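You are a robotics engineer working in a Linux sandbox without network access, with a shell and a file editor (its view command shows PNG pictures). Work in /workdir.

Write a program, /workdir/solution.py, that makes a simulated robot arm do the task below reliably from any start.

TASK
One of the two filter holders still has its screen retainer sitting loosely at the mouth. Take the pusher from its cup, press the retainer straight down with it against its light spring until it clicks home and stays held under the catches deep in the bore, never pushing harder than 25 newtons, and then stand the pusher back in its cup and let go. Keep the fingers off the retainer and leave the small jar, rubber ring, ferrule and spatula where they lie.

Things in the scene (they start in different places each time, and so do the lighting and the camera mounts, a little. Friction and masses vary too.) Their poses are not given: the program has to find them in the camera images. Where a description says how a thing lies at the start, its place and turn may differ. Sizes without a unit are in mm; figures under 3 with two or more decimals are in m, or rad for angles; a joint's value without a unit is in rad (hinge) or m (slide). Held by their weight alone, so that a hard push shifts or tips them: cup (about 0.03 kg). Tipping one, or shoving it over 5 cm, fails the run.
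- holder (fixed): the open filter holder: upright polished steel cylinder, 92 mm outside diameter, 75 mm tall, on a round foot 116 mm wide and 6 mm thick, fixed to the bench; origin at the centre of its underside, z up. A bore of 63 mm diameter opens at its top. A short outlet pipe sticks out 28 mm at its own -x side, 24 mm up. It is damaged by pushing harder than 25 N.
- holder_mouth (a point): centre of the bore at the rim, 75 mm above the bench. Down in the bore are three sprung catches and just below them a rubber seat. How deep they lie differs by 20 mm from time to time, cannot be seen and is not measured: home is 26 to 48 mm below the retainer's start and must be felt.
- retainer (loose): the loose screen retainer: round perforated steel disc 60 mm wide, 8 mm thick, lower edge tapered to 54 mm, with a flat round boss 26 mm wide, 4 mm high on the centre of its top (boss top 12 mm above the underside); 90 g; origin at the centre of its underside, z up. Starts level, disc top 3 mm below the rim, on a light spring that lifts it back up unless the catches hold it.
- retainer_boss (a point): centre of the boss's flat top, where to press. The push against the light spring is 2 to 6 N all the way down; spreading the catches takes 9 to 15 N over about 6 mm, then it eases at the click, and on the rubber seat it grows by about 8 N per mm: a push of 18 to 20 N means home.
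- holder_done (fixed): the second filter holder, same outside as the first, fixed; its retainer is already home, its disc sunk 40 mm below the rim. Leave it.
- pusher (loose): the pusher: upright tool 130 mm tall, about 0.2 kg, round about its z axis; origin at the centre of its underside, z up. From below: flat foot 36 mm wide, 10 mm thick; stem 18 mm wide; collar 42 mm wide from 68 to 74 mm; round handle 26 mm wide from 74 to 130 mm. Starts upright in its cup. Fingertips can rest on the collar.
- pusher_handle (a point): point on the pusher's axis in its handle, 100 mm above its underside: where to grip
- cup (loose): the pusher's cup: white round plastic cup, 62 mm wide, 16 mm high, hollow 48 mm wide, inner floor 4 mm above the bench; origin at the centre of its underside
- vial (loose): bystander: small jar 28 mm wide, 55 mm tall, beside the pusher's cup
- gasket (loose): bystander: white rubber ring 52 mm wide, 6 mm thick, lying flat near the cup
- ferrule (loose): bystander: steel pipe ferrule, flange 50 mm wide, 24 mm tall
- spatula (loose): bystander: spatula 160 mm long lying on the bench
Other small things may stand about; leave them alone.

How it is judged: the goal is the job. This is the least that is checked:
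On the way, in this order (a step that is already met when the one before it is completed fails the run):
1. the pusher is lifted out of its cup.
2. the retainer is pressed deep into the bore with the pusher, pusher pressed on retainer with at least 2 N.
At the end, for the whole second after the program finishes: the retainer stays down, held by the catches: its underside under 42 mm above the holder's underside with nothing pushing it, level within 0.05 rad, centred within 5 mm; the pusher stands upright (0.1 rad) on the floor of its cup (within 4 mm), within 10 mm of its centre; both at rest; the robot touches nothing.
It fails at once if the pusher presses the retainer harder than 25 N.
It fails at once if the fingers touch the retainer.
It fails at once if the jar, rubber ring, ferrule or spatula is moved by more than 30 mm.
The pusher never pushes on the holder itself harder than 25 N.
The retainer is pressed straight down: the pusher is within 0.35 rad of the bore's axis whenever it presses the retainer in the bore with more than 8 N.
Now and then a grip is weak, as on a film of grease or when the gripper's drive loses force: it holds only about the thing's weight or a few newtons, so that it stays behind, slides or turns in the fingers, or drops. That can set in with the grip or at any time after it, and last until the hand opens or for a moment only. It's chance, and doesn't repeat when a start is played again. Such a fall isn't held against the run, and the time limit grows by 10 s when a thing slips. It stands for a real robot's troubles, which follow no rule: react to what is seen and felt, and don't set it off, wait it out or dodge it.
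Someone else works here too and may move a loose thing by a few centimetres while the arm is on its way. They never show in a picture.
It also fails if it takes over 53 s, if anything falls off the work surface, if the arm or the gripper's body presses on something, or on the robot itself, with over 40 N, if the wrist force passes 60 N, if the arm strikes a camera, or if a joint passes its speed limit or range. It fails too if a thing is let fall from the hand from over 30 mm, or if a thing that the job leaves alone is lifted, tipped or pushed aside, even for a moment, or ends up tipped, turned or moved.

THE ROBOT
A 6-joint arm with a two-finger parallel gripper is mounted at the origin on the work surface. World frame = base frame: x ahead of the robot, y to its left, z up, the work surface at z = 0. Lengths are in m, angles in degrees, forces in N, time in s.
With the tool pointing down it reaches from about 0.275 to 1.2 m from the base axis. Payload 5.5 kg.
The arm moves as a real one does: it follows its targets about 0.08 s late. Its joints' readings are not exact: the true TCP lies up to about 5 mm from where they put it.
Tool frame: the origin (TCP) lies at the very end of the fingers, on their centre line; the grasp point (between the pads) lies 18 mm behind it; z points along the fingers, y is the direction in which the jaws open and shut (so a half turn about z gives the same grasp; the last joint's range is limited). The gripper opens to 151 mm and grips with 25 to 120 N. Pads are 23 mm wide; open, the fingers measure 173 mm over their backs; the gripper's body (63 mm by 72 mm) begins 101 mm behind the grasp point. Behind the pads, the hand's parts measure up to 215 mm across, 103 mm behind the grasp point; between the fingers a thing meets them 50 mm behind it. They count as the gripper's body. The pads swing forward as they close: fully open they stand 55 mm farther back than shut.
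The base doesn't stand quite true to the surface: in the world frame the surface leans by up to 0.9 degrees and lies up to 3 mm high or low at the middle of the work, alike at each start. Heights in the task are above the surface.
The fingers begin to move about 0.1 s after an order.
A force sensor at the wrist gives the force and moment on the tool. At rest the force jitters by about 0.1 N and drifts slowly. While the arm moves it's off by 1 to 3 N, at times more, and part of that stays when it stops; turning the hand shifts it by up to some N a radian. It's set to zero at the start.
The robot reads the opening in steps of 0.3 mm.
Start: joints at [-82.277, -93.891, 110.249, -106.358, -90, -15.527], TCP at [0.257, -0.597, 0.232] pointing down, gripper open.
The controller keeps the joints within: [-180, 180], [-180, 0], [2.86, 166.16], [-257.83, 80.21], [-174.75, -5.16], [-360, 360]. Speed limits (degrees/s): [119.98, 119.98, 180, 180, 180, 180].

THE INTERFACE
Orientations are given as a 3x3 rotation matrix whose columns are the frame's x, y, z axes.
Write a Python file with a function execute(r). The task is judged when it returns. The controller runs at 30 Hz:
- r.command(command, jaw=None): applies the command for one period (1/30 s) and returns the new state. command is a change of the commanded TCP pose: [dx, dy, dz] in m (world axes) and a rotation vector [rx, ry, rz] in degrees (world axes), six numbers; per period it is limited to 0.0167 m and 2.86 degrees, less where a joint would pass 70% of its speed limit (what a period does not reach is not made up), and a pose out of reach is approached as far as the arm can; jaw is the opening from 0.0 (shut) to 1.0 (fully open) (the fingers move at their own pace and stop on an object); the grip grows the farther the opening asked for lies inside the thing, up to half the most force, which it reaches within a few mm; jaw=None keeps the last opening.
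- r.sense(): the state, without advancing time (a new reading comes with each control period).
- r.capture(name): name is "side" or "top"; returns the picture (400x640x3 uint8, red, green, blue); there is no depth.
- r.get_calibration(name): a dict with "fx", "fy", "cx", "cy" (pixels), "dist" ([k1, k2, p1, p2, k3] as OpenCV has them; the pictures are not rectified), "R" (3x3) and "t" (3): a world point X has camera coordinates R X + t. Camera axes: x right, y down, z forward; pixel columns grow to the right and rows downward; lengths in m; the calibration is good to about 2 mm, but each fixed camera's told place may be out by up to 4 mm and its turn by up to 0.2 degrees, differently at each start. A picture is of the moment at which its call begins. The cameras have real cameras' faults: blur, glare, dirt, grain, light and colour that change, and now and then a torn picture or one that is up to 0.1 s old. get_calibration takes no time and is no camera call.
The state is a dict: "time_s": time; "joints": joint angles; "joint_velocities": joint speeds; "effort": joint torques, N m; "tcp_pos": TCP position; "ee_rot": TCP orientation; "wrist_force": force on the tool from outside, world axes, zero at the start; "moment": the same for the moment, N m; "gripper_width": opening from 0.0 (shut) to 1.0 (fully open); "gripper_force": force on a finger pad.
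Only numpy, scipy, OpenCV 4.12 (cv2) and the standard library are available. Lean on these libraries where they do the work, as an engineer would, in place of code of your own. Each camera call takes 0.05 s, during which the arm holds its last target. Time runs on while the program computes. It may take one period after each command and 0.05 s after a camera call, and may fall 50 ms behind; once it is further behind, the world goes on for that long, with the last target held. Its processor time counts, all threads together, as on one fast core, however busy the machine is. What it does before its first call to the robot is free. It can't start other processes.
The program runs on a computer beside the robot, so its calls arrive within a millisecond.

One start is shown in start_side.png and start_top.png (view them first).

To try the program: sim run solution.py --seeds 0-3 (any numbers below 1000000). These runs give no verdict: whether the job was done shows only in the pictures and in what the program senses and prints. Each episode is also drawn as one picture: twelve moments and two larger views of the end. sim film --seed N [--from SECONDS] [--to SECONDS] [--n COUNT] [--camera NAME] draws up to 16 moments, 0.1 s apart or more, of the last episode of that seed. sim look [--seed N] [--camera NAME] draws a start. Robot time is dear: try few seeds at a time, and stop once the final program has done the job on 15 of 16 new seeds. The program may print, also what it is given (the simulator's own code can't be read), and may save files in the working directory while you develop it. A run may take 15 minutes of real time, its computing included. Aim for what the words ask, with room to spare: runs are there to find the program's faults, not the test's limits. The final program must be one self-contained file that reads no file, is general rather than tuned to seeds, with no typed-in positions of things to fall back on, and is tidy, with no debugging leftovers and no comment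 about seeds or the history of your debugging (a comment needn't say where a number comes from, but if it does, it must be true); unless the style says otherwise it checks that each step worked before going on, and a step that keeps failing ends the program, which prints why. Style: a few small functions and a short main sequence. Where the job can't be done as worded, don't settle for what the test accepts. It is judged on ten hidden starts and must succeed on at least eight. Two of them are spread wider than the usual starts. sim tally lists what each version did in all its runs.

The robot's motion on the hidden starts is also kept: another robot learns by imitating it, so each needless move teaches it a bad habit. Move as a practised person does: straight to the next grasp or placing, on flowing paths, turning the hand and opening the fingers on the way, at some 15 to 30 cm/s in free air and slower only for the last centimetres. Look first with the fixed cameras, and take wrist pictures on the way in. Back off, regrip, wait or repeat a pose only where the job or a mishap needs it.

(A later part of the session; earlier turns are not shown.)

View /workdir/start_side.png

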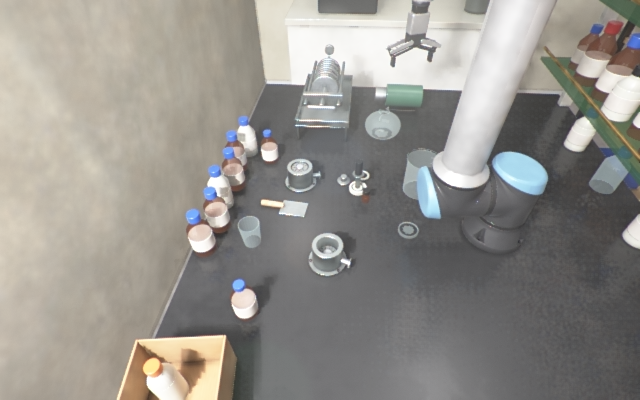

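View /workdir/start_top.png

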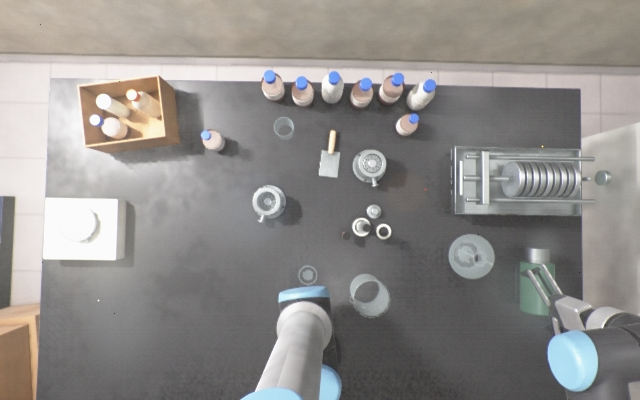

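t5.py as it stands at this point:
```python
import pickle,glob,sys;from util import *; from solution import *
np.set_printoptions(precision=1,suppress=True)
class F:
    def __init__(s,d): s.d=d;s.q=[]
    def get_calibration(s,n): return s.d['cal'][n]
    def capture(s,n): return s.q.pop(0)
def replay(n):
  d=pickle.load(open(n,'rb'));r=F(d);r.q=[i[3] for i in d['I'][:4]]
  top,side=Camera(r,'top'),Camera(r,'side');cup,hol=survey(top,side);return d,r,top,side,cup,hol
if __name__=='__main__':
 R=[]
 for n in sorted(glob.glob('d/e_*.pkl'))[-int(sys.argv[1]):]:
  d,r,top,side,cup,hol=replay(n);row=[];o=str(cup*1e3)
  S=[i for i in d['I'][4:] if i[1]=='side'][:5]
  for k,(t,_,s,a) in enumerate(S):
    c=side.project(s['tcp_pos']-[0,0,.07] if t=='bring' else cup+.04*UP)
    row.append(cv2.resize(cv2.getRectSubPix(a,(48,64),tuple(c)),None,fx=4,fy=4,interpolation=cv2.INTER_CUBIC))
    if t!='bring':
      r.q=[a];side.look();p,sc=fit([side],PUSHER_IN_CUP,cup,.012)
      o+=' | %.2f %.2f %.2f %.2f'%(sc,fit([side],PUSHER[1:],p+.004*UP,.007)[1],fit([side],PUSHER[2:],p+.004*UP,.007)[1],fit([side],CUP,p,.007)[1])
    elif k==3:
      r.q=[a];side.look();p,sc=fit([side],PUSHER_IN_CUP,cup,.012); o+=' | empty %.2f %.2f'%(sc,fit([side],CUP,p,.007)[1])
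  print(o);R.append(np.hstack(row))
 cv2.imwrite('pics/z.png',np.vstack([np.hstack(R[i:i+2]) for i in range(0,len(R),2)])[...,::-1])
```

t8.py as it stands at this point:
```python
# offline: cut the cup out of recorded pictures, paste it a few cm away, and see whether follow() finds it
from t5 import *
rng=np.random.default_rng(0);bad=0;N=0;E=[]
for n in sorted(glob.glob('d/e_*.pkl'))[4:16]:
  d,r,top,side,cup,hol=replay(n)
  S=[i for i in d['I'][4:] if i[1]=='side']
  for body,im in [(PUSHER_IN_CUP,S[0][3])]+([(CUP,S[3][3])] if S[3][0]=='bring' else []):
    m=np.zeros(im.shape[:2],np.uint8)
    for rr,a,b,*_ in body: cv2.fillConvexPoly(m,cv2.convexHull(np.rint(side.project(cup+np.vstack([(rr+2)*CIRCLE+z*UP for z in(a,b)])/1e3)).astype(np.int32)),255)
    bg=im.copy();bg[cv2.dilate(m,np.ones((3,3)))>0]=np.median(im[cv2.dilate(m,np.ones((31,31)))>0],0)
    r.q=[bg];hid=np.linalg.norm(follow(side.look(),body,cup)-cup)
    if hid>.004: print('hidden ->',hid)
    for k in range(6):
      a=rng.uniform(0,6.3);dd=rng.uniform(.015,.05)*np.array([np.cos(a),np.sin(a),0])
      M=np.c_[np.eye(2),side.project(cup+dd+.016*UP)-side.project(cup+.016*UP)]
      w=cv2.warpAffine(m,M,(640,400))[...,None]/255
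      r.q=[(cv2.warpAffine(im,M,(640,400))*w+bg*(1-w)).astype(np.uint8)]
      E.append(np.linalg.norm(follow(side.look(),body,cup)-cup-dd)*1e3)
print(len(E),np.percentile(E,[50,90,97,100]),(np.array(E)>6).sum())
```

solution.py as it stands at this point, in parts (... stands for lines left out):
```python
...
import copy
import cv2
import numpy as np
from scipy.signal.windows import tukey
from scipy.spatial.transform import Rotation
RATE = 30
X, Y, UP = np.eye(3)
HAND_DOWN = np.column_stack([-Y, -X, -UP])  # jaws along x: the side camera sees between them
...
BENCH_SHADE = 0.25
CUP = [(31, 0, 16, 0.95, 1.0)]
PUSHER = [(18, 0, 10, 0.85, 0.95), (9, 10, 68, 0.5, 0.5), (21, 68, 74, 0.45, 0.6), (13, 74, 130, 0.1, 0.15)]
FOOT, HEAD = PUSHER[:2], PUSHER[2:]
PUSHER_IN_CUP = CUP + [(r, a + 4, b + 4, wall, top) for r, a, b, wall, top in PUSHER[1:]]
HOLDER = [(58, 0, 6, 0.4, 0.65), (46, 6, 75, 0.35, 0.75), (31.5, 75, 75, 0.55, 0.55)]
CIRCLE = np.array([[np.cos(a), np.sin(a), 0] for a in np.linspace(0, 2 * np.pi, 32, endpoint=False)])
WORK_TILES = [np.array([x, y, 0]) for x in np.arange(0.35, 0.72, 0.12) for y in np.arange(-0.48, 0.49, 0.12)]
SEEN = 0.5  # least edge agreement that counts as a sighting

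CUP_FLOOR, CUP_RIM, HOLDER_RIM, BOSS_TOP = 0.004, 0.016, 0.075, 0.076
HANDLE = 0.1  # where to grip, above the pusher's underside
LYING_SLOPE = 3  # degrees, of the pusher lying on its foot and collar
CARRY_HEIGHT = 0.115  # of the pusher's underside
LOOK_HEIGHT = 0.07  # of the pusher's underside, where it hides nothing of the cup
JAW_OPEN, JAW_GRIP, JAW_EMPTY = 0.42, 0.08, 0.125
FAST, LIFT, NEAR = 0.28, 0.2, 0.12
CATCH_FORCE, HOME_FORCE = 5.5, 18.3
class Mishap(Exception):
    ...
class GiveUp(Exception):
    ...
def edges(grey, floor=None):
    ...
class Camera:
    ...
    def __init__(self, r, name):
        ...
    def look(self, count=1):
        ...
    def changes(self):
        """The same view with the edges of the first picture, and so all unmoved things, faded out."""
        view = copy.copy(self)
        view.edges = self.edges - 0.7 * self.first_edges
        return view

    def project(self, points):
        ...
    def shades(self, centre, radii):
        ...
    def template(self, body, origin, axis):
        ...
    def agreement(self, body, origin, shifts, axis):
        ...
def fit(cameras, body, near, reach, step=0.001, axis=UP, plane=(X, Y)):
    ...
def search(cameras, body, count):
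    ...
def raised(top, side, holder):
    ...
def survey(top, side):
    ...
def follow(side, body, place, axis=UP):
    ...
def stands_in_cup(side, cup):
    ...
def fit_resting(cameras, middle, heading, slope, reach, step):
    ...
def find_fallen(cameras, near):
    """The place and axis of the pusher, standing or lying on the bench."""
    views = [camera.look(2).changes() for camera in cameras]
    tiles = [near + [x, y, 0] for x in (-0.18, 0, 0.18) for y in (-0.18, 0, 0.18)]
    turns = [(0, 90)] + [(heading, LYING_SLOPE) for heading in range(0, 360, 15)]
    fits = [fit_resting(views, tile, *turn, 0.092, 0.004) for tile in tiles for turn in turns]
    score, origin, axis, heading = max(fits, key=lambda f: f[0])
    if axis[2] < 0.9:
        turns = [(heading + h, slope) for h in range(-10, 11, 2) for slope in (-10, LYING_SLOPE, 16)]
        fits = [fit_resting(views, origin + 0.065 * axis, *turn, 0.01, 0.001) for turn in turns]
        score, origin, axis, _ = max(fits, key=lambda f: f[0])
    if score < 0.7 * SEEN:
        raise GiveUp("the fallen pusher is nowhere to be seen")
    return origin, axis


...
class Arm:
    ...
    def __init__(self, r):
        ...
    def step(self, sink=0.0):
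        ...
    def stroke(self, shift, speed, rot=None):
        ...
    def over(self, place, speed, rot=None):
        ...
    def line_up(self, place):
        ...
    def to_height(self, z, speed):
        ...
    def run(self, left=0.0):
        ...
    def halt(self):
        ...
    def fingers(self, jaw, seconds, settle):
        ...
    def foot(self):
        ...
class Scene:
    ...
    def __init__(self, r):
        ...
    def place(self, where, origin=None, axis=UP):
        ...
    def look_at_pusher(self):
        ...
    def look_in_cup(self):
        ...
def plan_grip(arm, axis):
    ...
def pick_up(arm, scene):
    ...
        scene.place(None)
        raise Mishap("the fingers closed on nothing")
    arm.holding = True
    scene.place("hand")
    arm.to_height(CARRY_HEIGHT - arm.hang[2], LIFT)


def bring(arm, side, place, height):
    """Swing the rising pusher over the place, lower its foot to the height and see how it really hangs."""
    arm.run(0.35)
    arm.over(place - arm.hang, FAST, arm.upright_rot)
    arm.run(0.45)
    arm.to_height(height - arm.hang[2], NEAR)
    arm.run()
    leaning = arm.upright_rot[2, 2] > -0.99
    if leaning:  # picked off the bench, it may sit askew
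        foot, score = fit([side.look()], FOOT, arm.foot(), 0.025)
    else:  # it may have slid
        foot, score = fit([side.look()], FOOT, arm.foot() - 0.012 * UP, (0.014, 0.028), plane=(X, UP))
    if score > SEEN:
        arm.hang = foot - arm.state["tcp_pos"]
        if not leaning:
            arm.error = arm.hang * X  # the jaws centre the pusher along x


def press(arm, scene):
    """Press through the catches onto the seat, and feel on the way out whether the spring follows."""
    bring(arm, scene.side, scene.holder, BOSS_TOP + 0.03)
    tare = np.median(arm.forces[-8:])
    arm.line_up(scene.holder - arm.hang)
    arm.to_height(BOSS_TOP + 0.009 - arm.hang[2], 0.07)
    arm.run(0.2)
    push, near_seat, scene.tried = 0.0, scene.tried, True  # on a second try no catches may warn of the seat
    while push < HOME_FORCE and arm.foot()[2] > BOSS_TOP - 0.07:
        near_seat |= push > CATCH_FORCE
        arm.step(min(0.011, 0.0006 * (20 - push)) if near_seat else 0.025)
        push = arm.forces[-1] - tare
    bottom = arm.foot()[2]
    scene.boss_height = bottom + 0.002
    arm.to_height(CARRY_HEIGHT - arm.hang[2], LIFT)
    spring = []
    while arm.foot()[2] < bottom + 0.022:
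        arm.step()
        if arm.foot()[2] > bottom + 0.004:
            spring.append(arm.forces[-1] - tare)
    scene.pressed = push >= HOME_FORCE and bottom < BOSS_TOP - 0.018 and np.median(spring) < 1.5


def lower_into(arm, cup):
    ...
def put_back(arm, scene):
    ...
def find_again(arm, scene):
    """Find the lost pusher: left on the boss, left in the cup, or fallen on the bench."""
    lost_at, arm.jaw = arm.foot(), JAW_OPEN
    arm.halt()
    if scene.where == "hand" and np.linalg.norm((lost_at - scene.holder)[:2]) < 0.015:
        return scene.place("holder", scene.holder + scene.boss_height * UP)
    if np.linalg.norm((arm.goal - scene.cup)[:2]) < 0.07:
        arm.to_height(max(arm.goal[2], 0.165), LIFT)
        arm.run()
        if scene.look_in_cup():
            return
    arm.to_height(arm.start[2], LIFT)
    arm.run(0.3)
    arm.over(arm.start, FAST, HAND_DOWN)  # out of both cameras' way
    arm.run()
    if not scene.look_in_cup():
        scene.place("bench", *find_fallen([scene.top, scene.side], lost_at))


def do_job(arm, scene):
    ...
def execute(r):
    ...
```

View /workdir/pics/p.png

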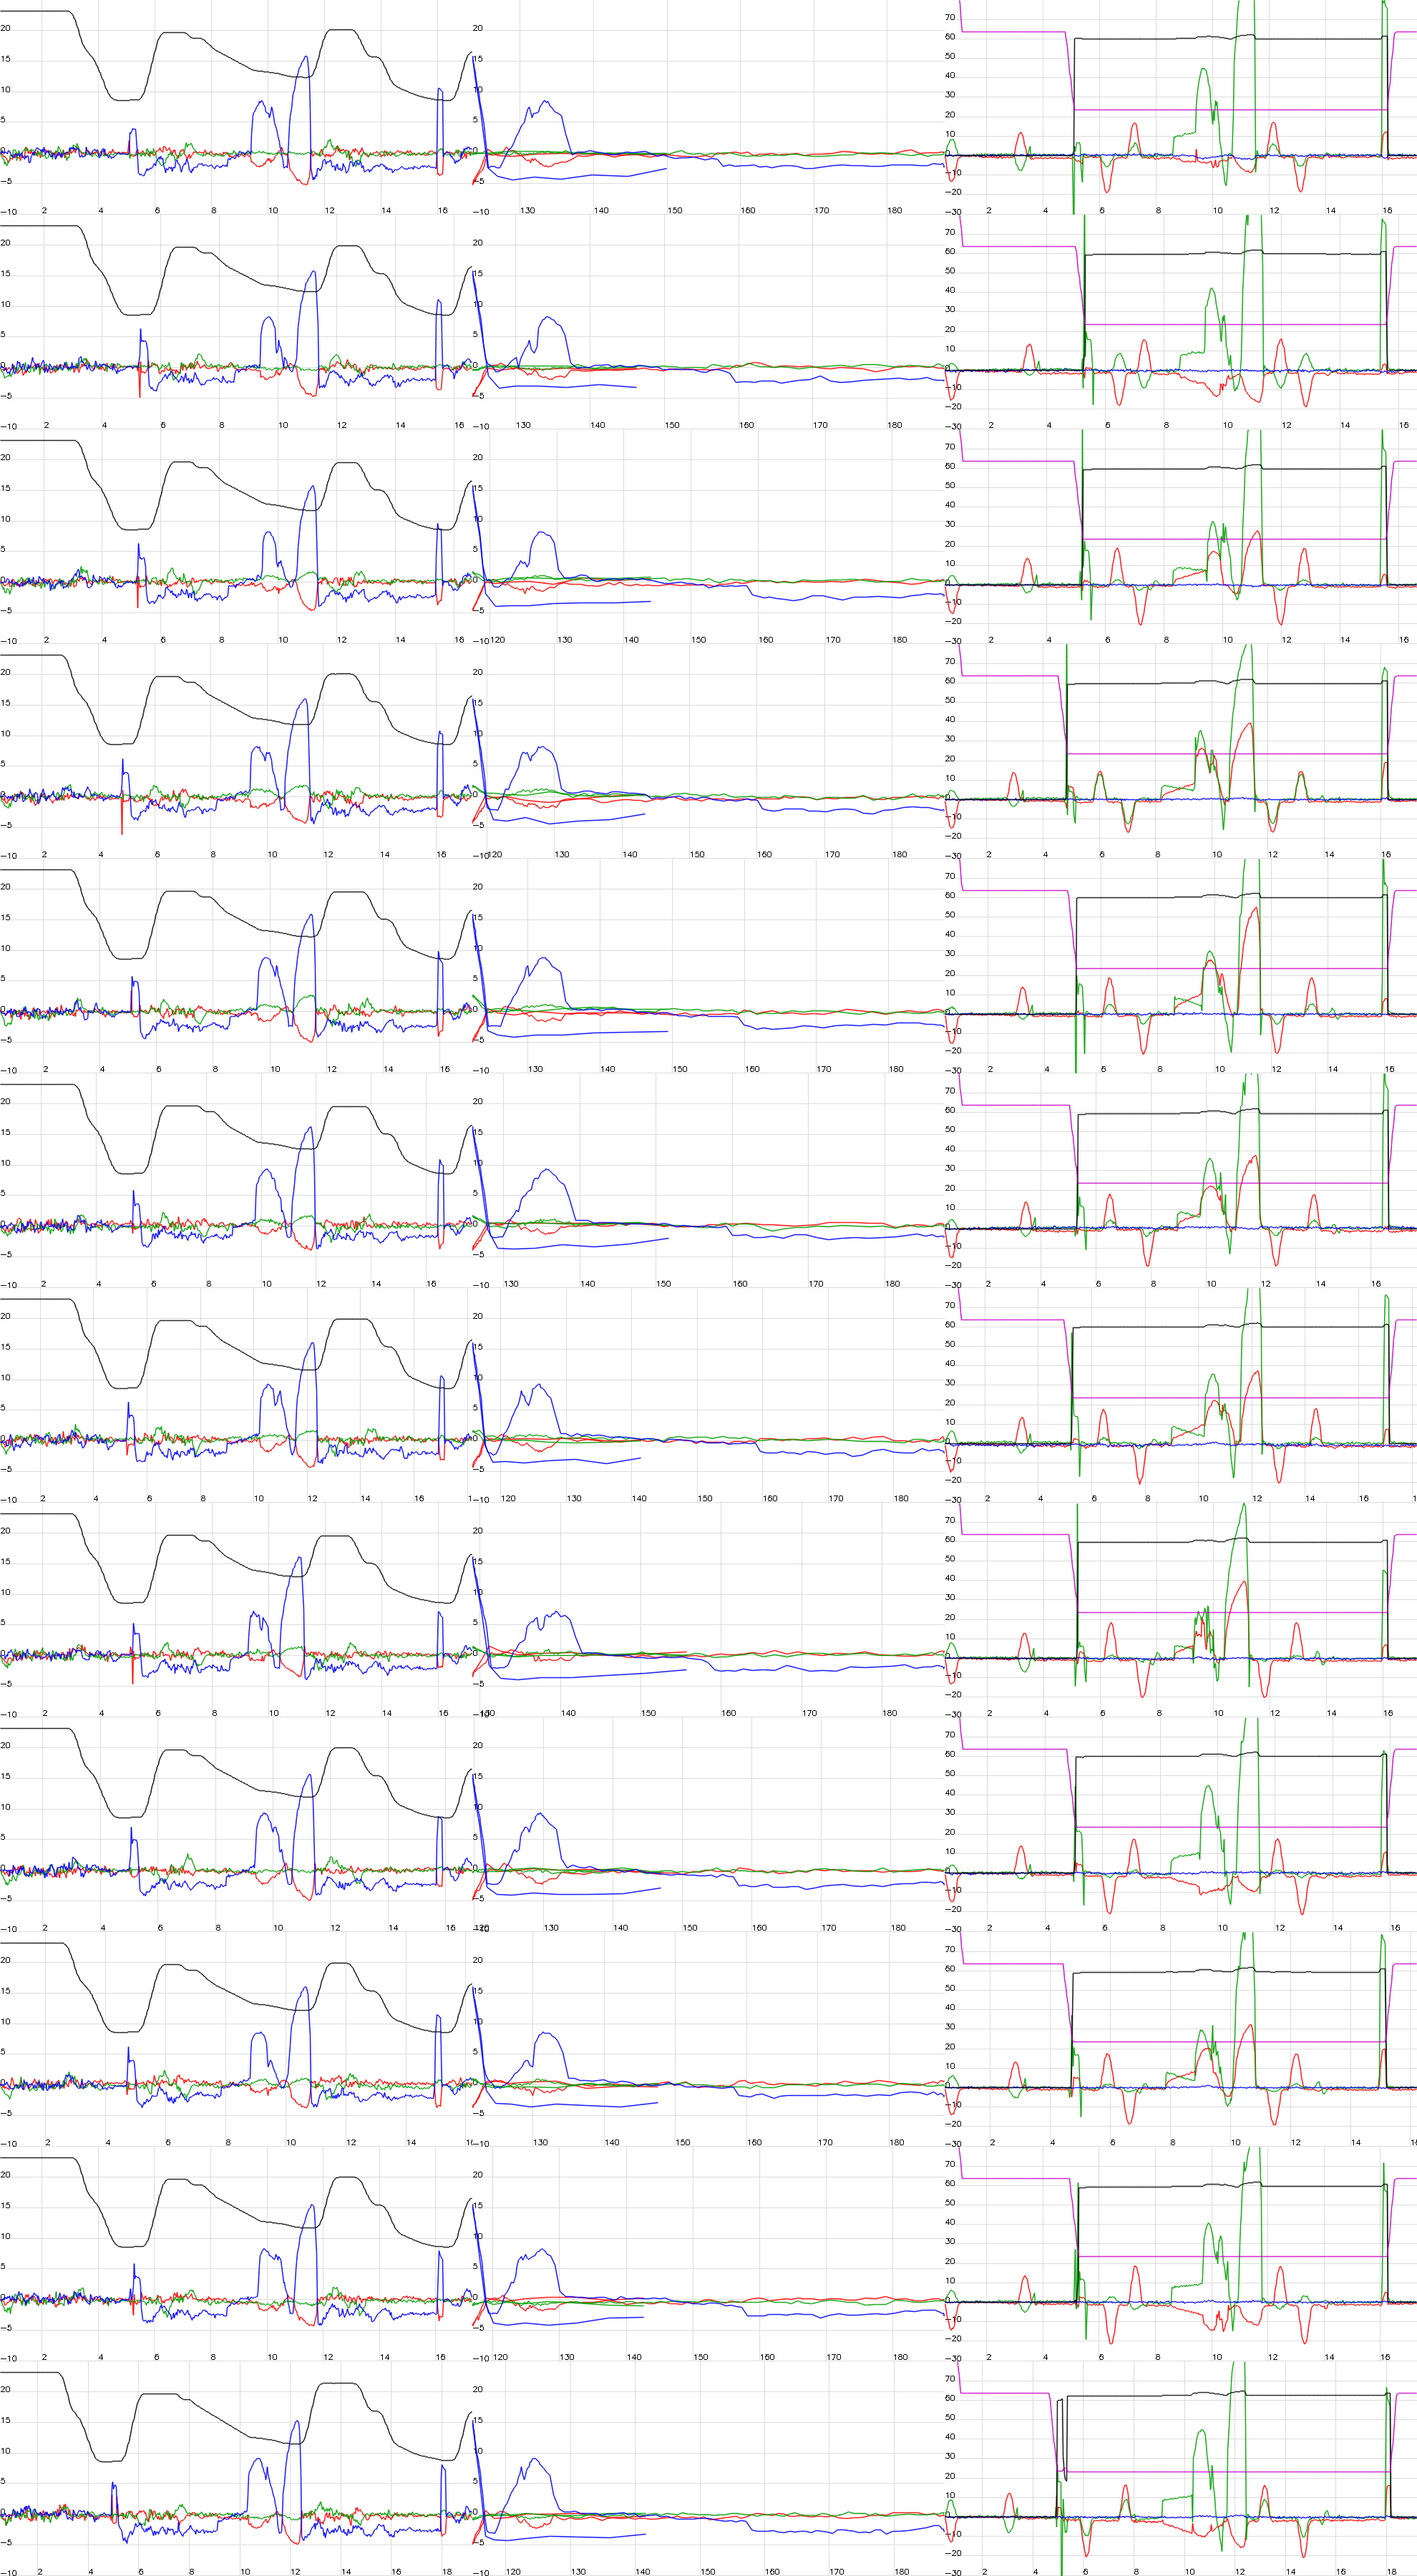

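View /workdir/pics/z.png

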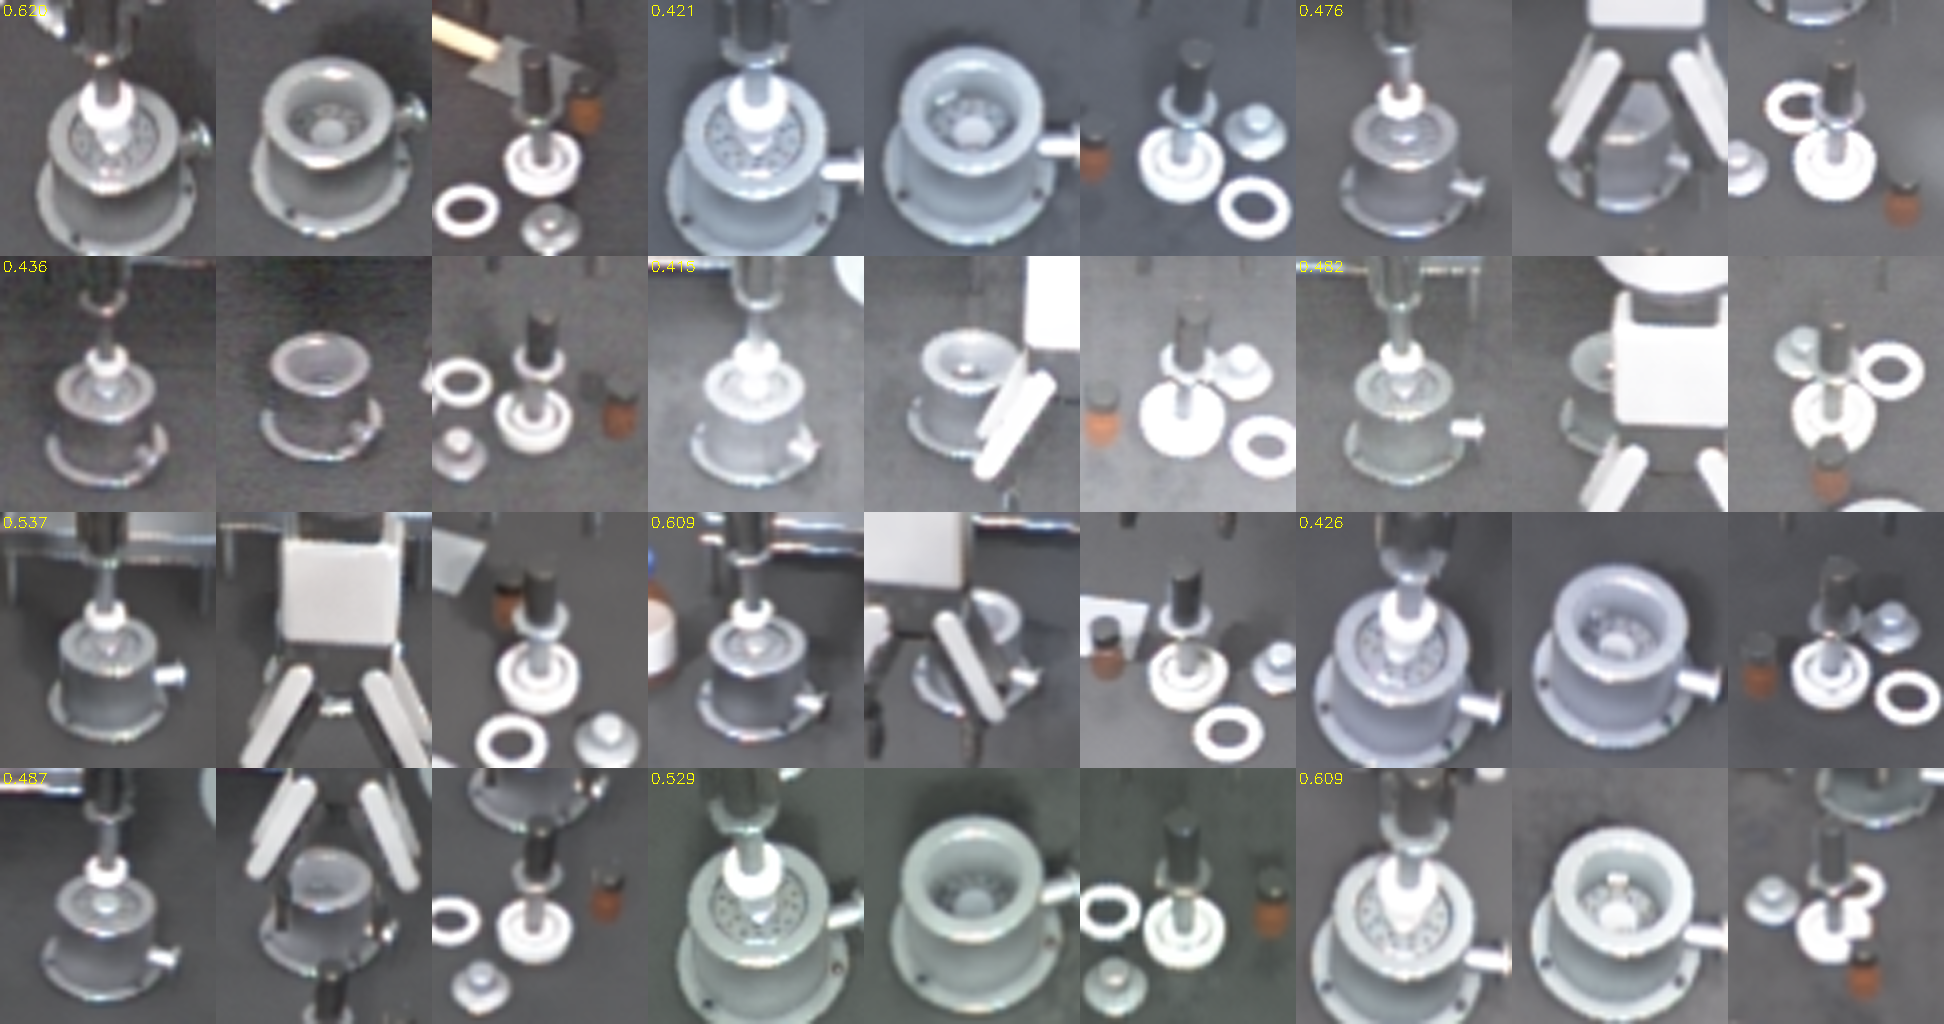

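```bash
cd /workdir; cat > t10.py <<'E'
from t5 import *
O=[]
fs=sorted(glob.glob('d/e_*.pkl'))
for n in fs[4:12]+fs[-12:]:
  d,r,top,side,cup,hol=replay(n);I=d['I'];B=[x for x in I if x[0]=='bring'];o=[]
  for b in B[:2]:
    r.q=[b[3]];side.look();e=b[2]['tcp_pos']-.082*UP
    for v,body in((side,FOOT),(side.changes(),FOOT),(side.changes(),PUSHER)):
      p,s=fit([v],body,e-.012*UP,(.014,.028),plane=(X,UP));o.append('%3.0f %3.0f %.2f'%(*((p-e)[[0,2]]*1e3),s))
  print(' | '.join(o))
E
python3 t10.py
```

```text
  0  -1 1.02 |   0  -2 0.84 |   0  -1 0.92 |   0   2 0.82 |   0   3 0.74 |   0   2 0.79
  5  -2 0.93 |   4  -3 0.84 |   5  -2 0.69 |   1  -1 0.93 |   1   2 0.69 |   2   0 0.59
  4  -2 0.92 |   4  -2 0.82 |   4  -1 0.67 |   5   1 0.58 |   5   4 0.52 |   3   0 0.57
  5   2 0.86 |   5   3 0.73 |   4   1 0.70 |   2   5 0.92 |   2   6 0.82 |   2   4 0.72
  2  -2 1.05 |   2  -3 0.96 |   2  -2 0.87 |   1   0 0.90 |   0   3 0.58 |   1   1 0.60
 -1   7 0.88 |  -1   7 0.86 |  -1   7 0.77 |   2   1 0.92 |   2   4 0.65 |   2   2 0.69
 -3  13 0.82 |  -3  14 0.84 |  -2  13 0.65 |   4   0 0.88 |   5  -3 0.69 |   5  -1 0.72
  7  -8 0.98 |   7  -8 0.91 |   7  -7 0.97 |   3  -3 0.96 |   3  -1 0.79 |   3  -2 0.78
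  0  -4 0.93 |  -1  -2 0.86 |   0  -2 0.74 |   1  -1 0.63 |   1   1 0.67 |   4  -1 0.54
 -1   0 0.88 |  -1   0 0.79 |   0  -2 0.84 |   1   2 0.83 |   2   5 0.52 |   2   2 0.66
  2   0 1.06 |   2  -1 0.89 |   3  -1 0.74 |   2   1 0.76 |   2   1 0.63 |   3  -1 0.73
  0  -4 0.91 |   0  -6 0.78 |   1  -4 0.86 |   1  -1 0.85 |   1   2 0.53 |   2   1 0.76
  1   0 0.77 |   1   2 0.61 |   1   1 0.81 |   0   2 0.56 |   0   4 0.37 |   0   0 0.53
  2   0 1.01 |   2   0 0.90 |   3   1 0.97 |   1   2 0.54 |   1   4 0.54 |   2   2 0.63
  1  -3 1.07 |   1  -3 0.89 |   3  -3 0.90 |   1   2 0.88 |   0   5 0.58 |   1   2 0.77
  4   0 1.01 |   4   1 1.03 |   5   1 0.87 |   3  -3 0.74 |   2  -5 0.45 |   3  -2 0.52
 -1  -2 0.89 |  -1  -1 0.79 |   0  -3 0.77 |   1   0 0.88 |   2   3 0.61 |   1  -1 0.64
  2  -2 1.07 |   3  -1 0.96 |   4  -1 0.99 |   2   0 0.91 |   2   2 0.69 |   4   1 0.67
  1  -2 0.93 |   0  -1 0.88 |   1  -1 0.91 |   2   1 0.90 |   3   3 0.64 |   3   1 0.74
 -1 -17 0.74 |  -2 -17 0.65 |  -2 -16 0.81 |   4  -5 0.82 |   4  -4 0.92 |   3  -3 0.92
```

```bash
cd /workdir; python3 - <<'E'
s=open('solution.py').read()
def rep(a,b):
    global s
    assert s.count(a)==1,a
    s=s.replace(a,b)
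rep(s[s.index('def bring('):s.index('def press(')],'''def see_hang(arm, side):
    """Measure where the held pusher's foot really is."""
    if arm.upright_rot[2, 2] > -0.99:  # picked off the bench with a leaning hand, it may sit askew
        foot, score = fit([side.look()], FOOT, arm.foot(), 0.025)
    else:
        foot, score = fit([side.look()], FOOT, arm.foot() - 0.012 * UP, (0.014, 0.028), plane=(X, UP))
        # A foot that looks low has slid down or swung towards the camera: allow for some of each.
        sight = (side.eye - foot) / np.linalg.norm(side.eye - foot)
        foot = foot + sight * np.clip((arm.foot()[2] - foot[2]) / 2, 0, 0.004)
        if score > SEEN:
            arm.error = (foot - arm.state["tcp_pos"]) * X  # the jaws centre the pusher along x
    if score > SEEN:
        arm.hang = foot - arm.state["tcp_pos"]


def bring(arm, side, place, height):
    """Swing the rising pusher over the place, lower its foot to the height and see how it hangs."""
    arm.run(0.35)
    arm.over(place - arm.hang, FAST, arm.upright_rot)
    arm.run(0.45)
    arm.to_height(height - arm.hang[2], NEAR)
    arm.run()
    see_hang(arm, side)


''')
rep('arm.foot()[2] > BOSS_TOP - 0.07:','arm.goal[2] > HOLDER_RIM + 0.017:')
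rep('scene.boss_height = bottom + 0.002','scene.boss_height = arm.goal[2] + 0.002 - COLLAR_TOP  # at most: the fingertips may be on the collar')
rep('BOSS_TOP - 0.018','BOSS_TOP - 0.014')
rep("HANDLE = 0.1  # where to grip, above the pusher's underside","COLLAR_TOP, HANDLE = 0.074, 0.1  # above the pusher's underside")
rep("bring(arm, scene.side, scene.holder, BOSS_TOP + 0.03)","bring(arm, scene.side, scene.holder, BOSS_TOP + 0.035)")
open('solution.py','w').write(s)
E
sed -i "s/l\['wrist_force'\]\[2\]>14.5/max(x['wrist_force'][2] for x in s.L[-9:])>14 and l['wrist_force'][2]<5/; s/32 if m=='bore'/18 if m=='bore'/" hook.txt
(cat solution.py wrap.txt hook.txt; echo "MODES=['bore']") > dbg2.py; sim run dbg2.py --seeds 18-19 | grep -v drawn; sed -n '/^# -* moving/,$p' solution.py | head -90
```

```text
seed 18: ran (19.29 s, 1.26 s of it while the program computed)
  peaks (forces smoothed over 0.04 s; joint_speed as a share of its limit): {'wrist_N': 16.72, 'joint_speed': 0.28}
  printed:
    0.5 survey (array([0.6603, 0.1186, 0.    ]), array([0.6205, 0.3095, 0.    ]))
    mode bore
    7.7 bring None hang [  0.8   0.5 -83.2] foot [621.2 309.1 109.6]
    11.9 press None hang [  0.8   0.5 -83.2] foot [620.2 309.4  67.9] True hand [0.6603 0.1186 0.    ] 0.05038498394737395
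    Mishap: the pusher is not in the fingers
    16.7 stands_in_cup False
    Stopped: the fallen pusher is nowhere to be seen
seed 19: ran (42.97 s, 3.72 s of it while the program computed)
  peaks (forces smoothed over 0.04 s; joint_speed as a share of its limit): {'wrist_N': 17.21, 'joint_speed': 0.28}
  printed:
    0.5 survey (array([ 0.4715, -0.1162,  0.    ]), array([ 0.6295, -0.303 ,  0.    ]))
    mode bore
    6.8 bring None hang [  5.9   0.8 -83.4] foot [ 634.5 -301.4  109.2]
    11.1 press None hang [  5.9   0.8 -83.4] foot [ 629.3 -302.9   68.8] True hand [ 0.4715 -0.1162  0.    ] 0.052069324023157545
    Mishap: the pusher is not in the fingers
    14.4 stands_in_cup False
    15.3 find_fallen (array([ 0.4707, -0.1176,  0.018 ]), array([-0.3579, -0.9323,  0.0523]))
    15.3 find_again None hang [  5.9   0.8 -83.4] foot [ 263.  -595.6  148.5] True bench [ 0.4745 -0.1182  0.    ] 0.052069324023157545
    Mishap: the fingers closed on nothing
    23.0 stands_in_cup False
    24.1 find_fallen (array([ 0.4713, -0.117 ,  0.018 ]), array([-0.3251, -0.9442,  0.0523]))
    24.1 find_again None hang [  5.9  -8.9 -90.6] foot [ 262.9 -605.1  141.4] True bench [ 0.4745 -0.1182  0.    ] 0.052069324023157545
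    Mishap: the fingers closed on nothing
    31.7 stands_in_cup False
    32.8 find_fallen (array([ 0.4708, -0.1166,  0.018 ]), array([-0.3251, -0.9442,  0.0523]))
    32.8 find_again None hang [  5.9  -8.9 -90.6] foot [ 262.9 -605.1  141.4] True bench [ 0.4745 -0.1182  0.    ] 0.052069324023157545
    Mishap: the fingers closed on nothing
    40.5 stands_in_cup False
    41.6 find_fallen (array([ 0.4715, -0.1169,  0.018 ]), array([-0.3579, -0.9323,  0.0523]))
    41.6 find_again None hang [  5.9  -8.9 -90.6] foot [ 262.9 -605.1  141.4] True bench [ 0.4745 -0.1182  0.    ] 0.052069324023157545
    Stopped: the pusher was lost too often
2 run
# ---------------------------------------------------------------- moving

class Arm:
    """Plays a sum of smooth strokes: one added before the last has ended rounds the corner between them."""

    def __init__(self, r):
        self.r, self.state = r, r.sense()
        self.start = self.state["tcp_pos"].copy()
        self.goal, self.goal_rot = self.start, self.state["ee_rot"]
        self.plan = np.zeros((0, 6))
        self.jaw = JAW_OPEN
        self.forces = []  # upward force on the hand, period by period
        self.holding = False
        self.error = np.zeros(3)  # where the cameras see the TCP, less where the joints put it
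        self.hang = np.zeros(3)  # from the TCP to the underside of the pusher, held upright
        self.upright_rot = HAND_DOWN  # the hand's orientation that holds it so

    def step(self, sink=0.0):
        """One period of the planned strokes, with a downward speed on top."""
        change, self.plan = self.plan[:1].sum(0), self.plan[1:]
        change[2] -= sink / RATE
        self.goal = self.goal - sink / RATE * UP
        self.state = self.r.command(change, self.jaw)
        self.forces.append(self.state["wrist_force"][2])
        if self.holding and self.state["gripper_width"] < JAW_EMPTY:
            self.holding = False
            raise Mishap("the pusher is not in the fingers")

    def stroke(self, shift, speed, rot=None):
        rot = self.goal_rot if rot is None else rot
        turn = Rotation.from_matrix(rot @ self.goal_rot.T).as_rotvec(degrees=True)
        cruise = max(np.linalg.norm(shift) / speed, np.linalg.norm(turn) / 65, 0.1)
        ramp = min(0.45, 2 * cruise)
        pace = tukey(int(RATE * (cruise + ramp)) + 3, 2 * ramp / (cruise + ramp))[1:-1]
        self.plan = np.pad(self.plan, ((0, max(0, len(pace) - len(self.plan))), (0, 0)))
        self.plan[:len(pace)] += np.outer(pace / pace.sum(), np.r_[shift, turn])
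        self.goal, self.goal_rot = self.goal + shift, rot

    def over(self, place, speed, rot=None):
        self.stroke((place - self.goal) * [1, 1, 0], speed, rot)

    def line_up(self, place):
        """A last sideways correction: a small one is made on the way down, a large one first."""
        large = np.linalg.norm((place - self.goal)[:2]) > 0.012
        self.over(place, NEAR)
        if large:
            self.run(0.2)

    def to_height(self, z, speed):
        self.stroke((z - self.goal[2]) * UP, speed)

    def run(self, left=0.0):
        """Play the strokes until only so many seconds of them are left."""
        while len(self.plan) > left * RATE:
            self.step()

    def halt(self):
        """Fade out the strokes under way."""
        fade = self.plan[:9] * np.linspace(1, 0, 9)[:len(self.plan), None]
        undone, self.plan = self.plan.sum(0) - fade.sum(0), fade
        self.goal = self.goal - undone[:3]
        self.goal_rot = Rotation.from_rotvec(-undone[3:], degrees=True).as_matrix() @ self.goal_rot
        self.run()

    def fingers(self, jaw, seconds, settle):
        for self.jaw in np.pad(np.linspace(self.jaw, jaw, int(seconds * RATE)), (0, int(settle * RATE)), "edge"):
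            self.step()

    def foot(self):
        return self.state["tcp_pos"] + self.hang


# ---------------------------------------------------------------- the job

class Scene:
    """What is known of the things on the bench."""

    def __init__(self, r):
        self.top, self.side = Camera(r, "top"), Camera(r, "side")
        self.cup, self.holder = survey(self.top, self.side)
        self.boss_height, self.pressed, self.tried = BOSS_TOP, False, False
        self.place("cup", self.cup + CUP_FLOOR * UP)

    def place(self, where, origin=None, axis=UP):
        """Note that the pusher is in the "cup", "holder" or "hand", or on the "bench"."""
        self.where, self.pusher, self.axis = where, origin, axis

    def look_at_pusher(self):
        """Follow the waiting pusher with the side camera. Returns how far it has been moved."""
        before = self.pusher
```

```bash
cd /workdir; python3 - <<'E'
s=open('solution.py').read()
def rep(a,b):
    global s
    assert s.count(a)==1,a
    s=s.replace(a,b)
rep("        view.edges = self.edges - 0.7 * self.first_edges\n","""        old = (self.edges * self.first_edges).sum(-1) / ((self.edges ** 2).sum(-1) + 1e-3)
        view.edges = self.edges * (1 - 0.8 * np.clip(old, 0, 1))[..., None]
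""")
rep("[:2]) < 0.015:","[:2]) < 0.06:")
open('solution.py','w').write(s)
E
cat > t11.py <<'E'
from t5 import *
import solution as S,time
for n in sorted(glob.glob('d/e_*.pkl'))[4:]:
  d,r,top,side,cup,hol=replay(n);I=[x for x in d['I'] if x[0]=='find_fallen'][:4]
  if not I: continue
  r.q=[x[3] for x in I];S.SEEN=0
  o,a=find_fallen([top,side],(cup+hol)/2)
  print(cup*1e3,o*1e3,a,['%.2f'%fit([v],PUSHER,o,.003,axis=a)[1] for v in(top.changes(),side.changes(),top,side)]);S.SEEN=.5
t=time.time();side.changes();print(time.time()-t)
E
python3 t11.py; python3 t8.py
```

```text
[686.  -48.4   0. ] [ 520.8 -141.5    0. ] [0. 0. 1.] ['0.28', '0.09', '0.59', '0.11']
[518.  -74.9   0. ] [ 439.5 -221.2    0. ] [0. 0. 1.] ['0.37', '0.05', '0.72', '0.18']
[ 651.5 -104.5    0. ] [ 389.8 -404.6   18. ] [-0.   1.   0.1] ['0.21', '0.18', '0.32', '0.43']
[576.5 -46.6   0. ] [ 541.5 -367.2   18. ] [0.  1.  0.1] ['0.19', '0.17', '0.32', '0.41']
[671.5 -22.7   0. ] [487.7  -6.8  18. ] [ 0.8 -0.6  0.1] ['0.87', '0.73', '0.88', '0.83']
[495.8 -87.1   0. ] [462.  148.9  18. ] [-0.6  0.8  0.1] ['0.81', '0.73', '0.87', '0.75']
[481.5  58.4   0. ] [540.3  50.   18. ] [1.  0.2 0.1] ['1.14', '1.13', '1.17', '1.15']
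[482.8 155.8   0. ] [666.2 179.7  18. ] [0.7 0.7 0.1] ['0.83', '0.86', '0.94', '0.91']
[671.5 -22.7   0. ] [488.3  -8.2  18. ] [ 0.8 -0.6  0.1] ['0.92', '0.68', '0.97', '0.79']
[482.8 155.8   0. ] [679.7 168.6  18. ] [0.5 0.8 0.1] ['0.84', '0.82', '0.88', '0.85']
[495.8 -87.1   0. ] [462.  149.9  18. ] [-0.6  0.8  0.1] ['0.83', '0.74', '0.89', '0.76']
[660.2 118.6   0. ] [624.4 326.1   0. ] [0. 0. 1.] ['0.73', '0.04', '0.71', '-0.04']
[ 471.5 -116.2    0. ] [ 642.5 -369.6    0. ] [0. 0. 1.] ['0.01', '0.47', '0.09', '0.78']
0.007058143615722656
120 [1.1 3.6 5.  7.4] 2
```

```bash
cd /workdir; sed -i 's/if score < 0.7 \* SEEN:/if score < SEEN:/' solution.py
(cat solution.py wrap.txt hook.txt; echo "MODES=['bore']") > dbg2.py; sim run dbg2.py --seeds 18-19 | grep -v drawn
(cat solution.py wrap.txt hook.txt; echo "MODES=['back','out']") > dbg2.py; sim run dbg2.py --seeds 20-22 | grep -v drawn
```

```text
seed 18: ran (21.67 s, 0.26 s of it while the program computed)
  peaks (forces smoothed over 0.04 s; joint_speed as a share of its limit): {'wrist_N': 16.72, 'joint_speed': 0.26}
  printed:
    0.5 survey (array([0.6603, 0.1186, 0.    ]), array([0.6205, 0.3095, 0.    ]))
    mode bore
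    7.7 bring None hang [  0.8   0.5 -83.2] foot [621.2 309.1 109.6]
    11.9 press None hang [  0.8   0.5 -83.2] foot [620.2 309.4  67.9] True hand [0.6603 0.1186 0.    ] 0.05038498394737395
    Mishap: the pusher is not in the fingers
    12.8 find_again None hang [  0.8   0.5 -83.2] foot [641.8 207.2 115. ] True holder [0.6603 0.1186 0.    ] 0.05038498394737395
    17.2 bring None hang [  2.2   2.2 -86.3] foot [661.2 120.8  65.7]
    19.0 lower_into True hang [  2.2   2.2 -86.3] foot [662.2 118.6   6.9]
    20.3 stands_in_cup True
    20.3 put_back None hang [  2.2   2.2 -86.3] foot [662.5 118.6  85.9] True cup [0.6623 0.1196 0.    ] 0.05038498394737395
    Done: the retainer is home and the pusher stands in its cup.
seed 19: ran (20.92 s, 0.27 s of it while the program computed)
  peaks (forces smoothed over 0.04 s; joint_speed as a share of its limit): {'wrist_N': 17.1, 'joint_speed': 0.28}
  printed:
    0.5 survey (array([ 0.4715, -0.1162,  0.    ]), array([ 0.6295, -0.303 ,  0.    ]))
    mode bore
    6.8 bring None hang [  5.9   0.8 -83.4] foot [ 634.5 -301.4  109.2]
    11.1 press None hang [  5.9   0.8 -83.4] foot [ 629.3 -302.9   68.8] True hand [ 0.4715 -0.1162  0.    ] 0.05208531665378892
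    Mishap: the pusher is not in the fingers
    11.9 find_again None hang [  5.9   0.8 -83.4] foot [ 560.6 -221.5  115.2] True holder [ 0.4715 -0.1162  0.    ] 0.05208531665378892
    16.5 bring None hang [  6.8   2.2 -86. ] foot [ 472.2 -113.8   66.2]
    18.3 lower_into True hang [  6.8   2.2 -86. ] foot [ 474.5 -117.3    7.3]
    19.5 stands_in_cup True
    19.5 put_back None hang [  6.8   2.2 -86. ] foot [ 474.7 -117.4   86.1] True cup [ 0.4745 -0.1172  0.    ] 0.05208531665378892
    Done: the retainer is home and the pusher stands in its cup.
2 run
seed 20: ran (15.78 s, 1.25 s of it while the program computed)
  peaks (forces smoothed over 0.04 s; joint_speed as a share of its limit): {'wrist_N': 5.44, 'joint_speed': 0.33}
  printed:
    0.5 survey (array([ 0.4303, -0.0123,  0.    ]), array([0.526, 0.142, 0.   ]))
    mode out
    6.9 bring None hang [  -1.3    2.5 -118.9] foot [524.1 143.6  74.1]
    Mishap: the pusher is not in the fingers
    7.2 find_again None hang [  -1.3    2.5 -118.9] foot [525.4 143.2  77.6] False holder [ 0.4303 -0.0123  0.    ] 0.076
    Mishap: the fingers closed on nothing
    13.2 stands_in_cup False
    Stopped: the fallen pusher is nowhere to be seen
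seed 21: ran (31.92 s, 1.19 s of it while the program computed)
  peaks (forces smoothed over 0.04 s; joint_speed as a share of its limit): {'wrist_N': 15.91, 'joint_speed': 0.69}
  printed:
    0.5 survey (array([0.4763, 0.1408, 0.    ]), array([ 0.5615, -0.2775,  0.    ]))
    mode back
    8.3 bring None hang [  1.9   0.8 -83.4] foot [ 563.  -275.6  109.2]
    12.6 press None hang [  1.9   0.8 -83.4] foot [ 561.2 -277.2   68.4] True hand [0.4763 0.1408 0.    ] 0.0518026978400785
    Mishap: the pusher is not in the fingers
    17.6 stands_in_cup False
    18.8 find_fallen (array([0.4884, 0.0039, 0.018 ]), array([-0.6552,  0.7537,  0.0523]))
    18.8 find_again None hang [  1.9   0.8 -83.4] foot [ 258.8 -595.5  148.5] True bench [0.4763 0.1408 0.    ] 0.0518026978400785
    27.5 bring None hang [ -2.1   0.1 -90.6] foot [472.  149.8  70.3]
    29.3 lower_into True hang [ -2.1   0.1 -90.6] foot [476.1 139.8   7.9]
    30.5 stands_in_cup True
    30.5 put_back None hang [ -2.1   0.1 -90.6] foot [476.5 139.6  86.6] True cup [0.4763 0.1398 0.    ] 0.0518026978400785
    Done: the retainer is home and the pusher stands in its cup.
seed 22: ran (33.06 s, 1.26 s of it while the program computed)
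  peaks (forces smoothed over 0.04 s; joint_speed as a share of its limit): {'wrist_N': 14.99, 'joint_speed': 0.7}
  printed:
    0.5 survey (array([ 0.5278, -0.0184,  0.    ]), array([0.5255, 0.326 , 0.    ]))
    mode out
    Mishap: the pusher is not in the fingers
    11.2 stands_in_cup False
    12.4 find_fallen (array([0.4863, 0.1359, 0.018 ]), array([-0.7061,  0.7061,  0.0523]))
    12.4 find_again None hang [  0.   0. -82.] foot [ 256.8 -596.2  149.9] False bench [ 0.5288 -0.0194  0.    ] 0.076
    21.2 bring None hang [ -1.   -4.9 -90.6] foot [523.8 328.8 110.4]
    26.2 press None hang [ -1.   -4.9 -90.6] foot [525.  325.4  55.8] True hand [ 0.5288 -0.0194  0.    ] 0.04666626858611153
    28.5 bring None hang [ -1.   -5.9 -90.6] foot [528.4 -20.9  70.2]
    30.4 lower_into True hang [ -1.   -5.9 -90.6] foot [528.5 -19.    6.2]
    31.7 stands_in_cup True
    31.7 put_back None hang [ -1.   -5.9 -90.6] foot [528.8 -19.2  85.1] True cup [ 0.5288 -0.0184  0.    ] 0.04666626858611153
    Done: the retainer is home and the pusher stands in its cup.
3 run
```

```bash
cd /workdir; python3 - <<'E'
import pickle,glob,numpy as np
np.set_printoptions(precision=2,suppress=True)
for n in sorted(glob.glob('d/e_*.pkl'))[-2:]:
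    L=pickle.load(open(n,'rb'))['L'];v=np.array([abs(l['joint_velocities'])/[120,120,180,180,180,180] for l in L])
    for i in np.where(v.max(1)>.55)[0][::4]: print(round(L[i]['time_s'],1),L[i]['tag'],v[i],L[i]['joints'],L[i]['tcp_pos'])
    print(L[-1]['ee_rot'])
E
```

View /workdir/pics/film_48_20.png

```bash
cd /workdir; ls -t pics | head -4
```

```text
14.4  [0.57 0.04 0.04 0.07 0.15 0.26] [ -45.72 -143.79  143.6  -114.35  -94.05   19.02] [ 0.35 -0.15  0.23]
14.5  [0.67 0.05 0.03 0.09 0.2  0.31] [ -35.76 -143.7   144.4  -116.29  -98.27   25.94] [ 0.36 -0.11  0.23]
14.6  [0.7  0.14 0.01 0.09 0.22 0.33] [ -24.74 -142.13  144.83 -118.42 -103.3    33.74] [ 0.36 -0.08  0.23]
14.8  [0.69 0.2  0.01 0.07 0.22 0.33] [ -13.56 -139.35  144.87 -120.34 -108.61   41.78] [ 0.37 -0.04  0.23]
14.9  [0.64 0.25 0.02 0.05 0.21 0.31] [  -2.84 -135.69  144.49 -121.81 -113.76   49.63] [ 0.38 -0.01  0.23]
15.0  [0.57 0.27 0.04 0.03 0.18 0.28] [   6.86 -131.5   143.72 -122.77 -118.39   56.86] [0.39 0.03 0.23]
[[-0.   -1.    0.  ]
 [-0.73  0.    0.69]
 [-0.69  0.   -0.73]]
20.6  [0.56 0.04 0.05 0.09 0.17 0.24] [ -45.2  -141.41  144.71 -120.64  -95.49   18.35] [ 0.36 -0.17  0.23]
20.8  [0.64 0.05 0.03 0.1  0.21 0.28] [ -35.53 -141.31  145.7  -122.93 -100.07   24.59] [ 0.37 -0.14  0.23]
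20.9  [0.68 0.14 0.02 0.1  0.24 0.3 ] [ -24.83 -139.74  146.32 -125.39 -105.51   31.6 ] [ 0.38 -0.1   0.23]
21.0  [0.67 0.21 0.   0.08 0.24 0.3 ] [ -13.92 -136.93  146.53 -127.61 -111.31   38.88] [ 0.39 -0.07  0.23]
21.2  [0.62 0.25 0.02 0.06 0.23 0.28] [  -3.53 -133.25  146.31 -129.33 -116.93   45.95] [ 0.4  -0.03  0.23]
21.3  [0.55 0.28 0.03 0.05 0.2  0.26] [   5.88 -128.99  145.73 -130.57 -122.06   52.51] [0.41 0.   0.23]
[[ 0.   -1.    0.  ]
 [-0.73 -0.    0.69]
 [-0.69 -0.   -0.73]]
```

```text
The path /workdir/pics/film_48_20.png does not exist. Please provide a valid path.
```

```text
film_65_22.png
film_65_21.png
film_65_20.png
film_62_19.png
```

View /workdir/pics/film_65_20.png

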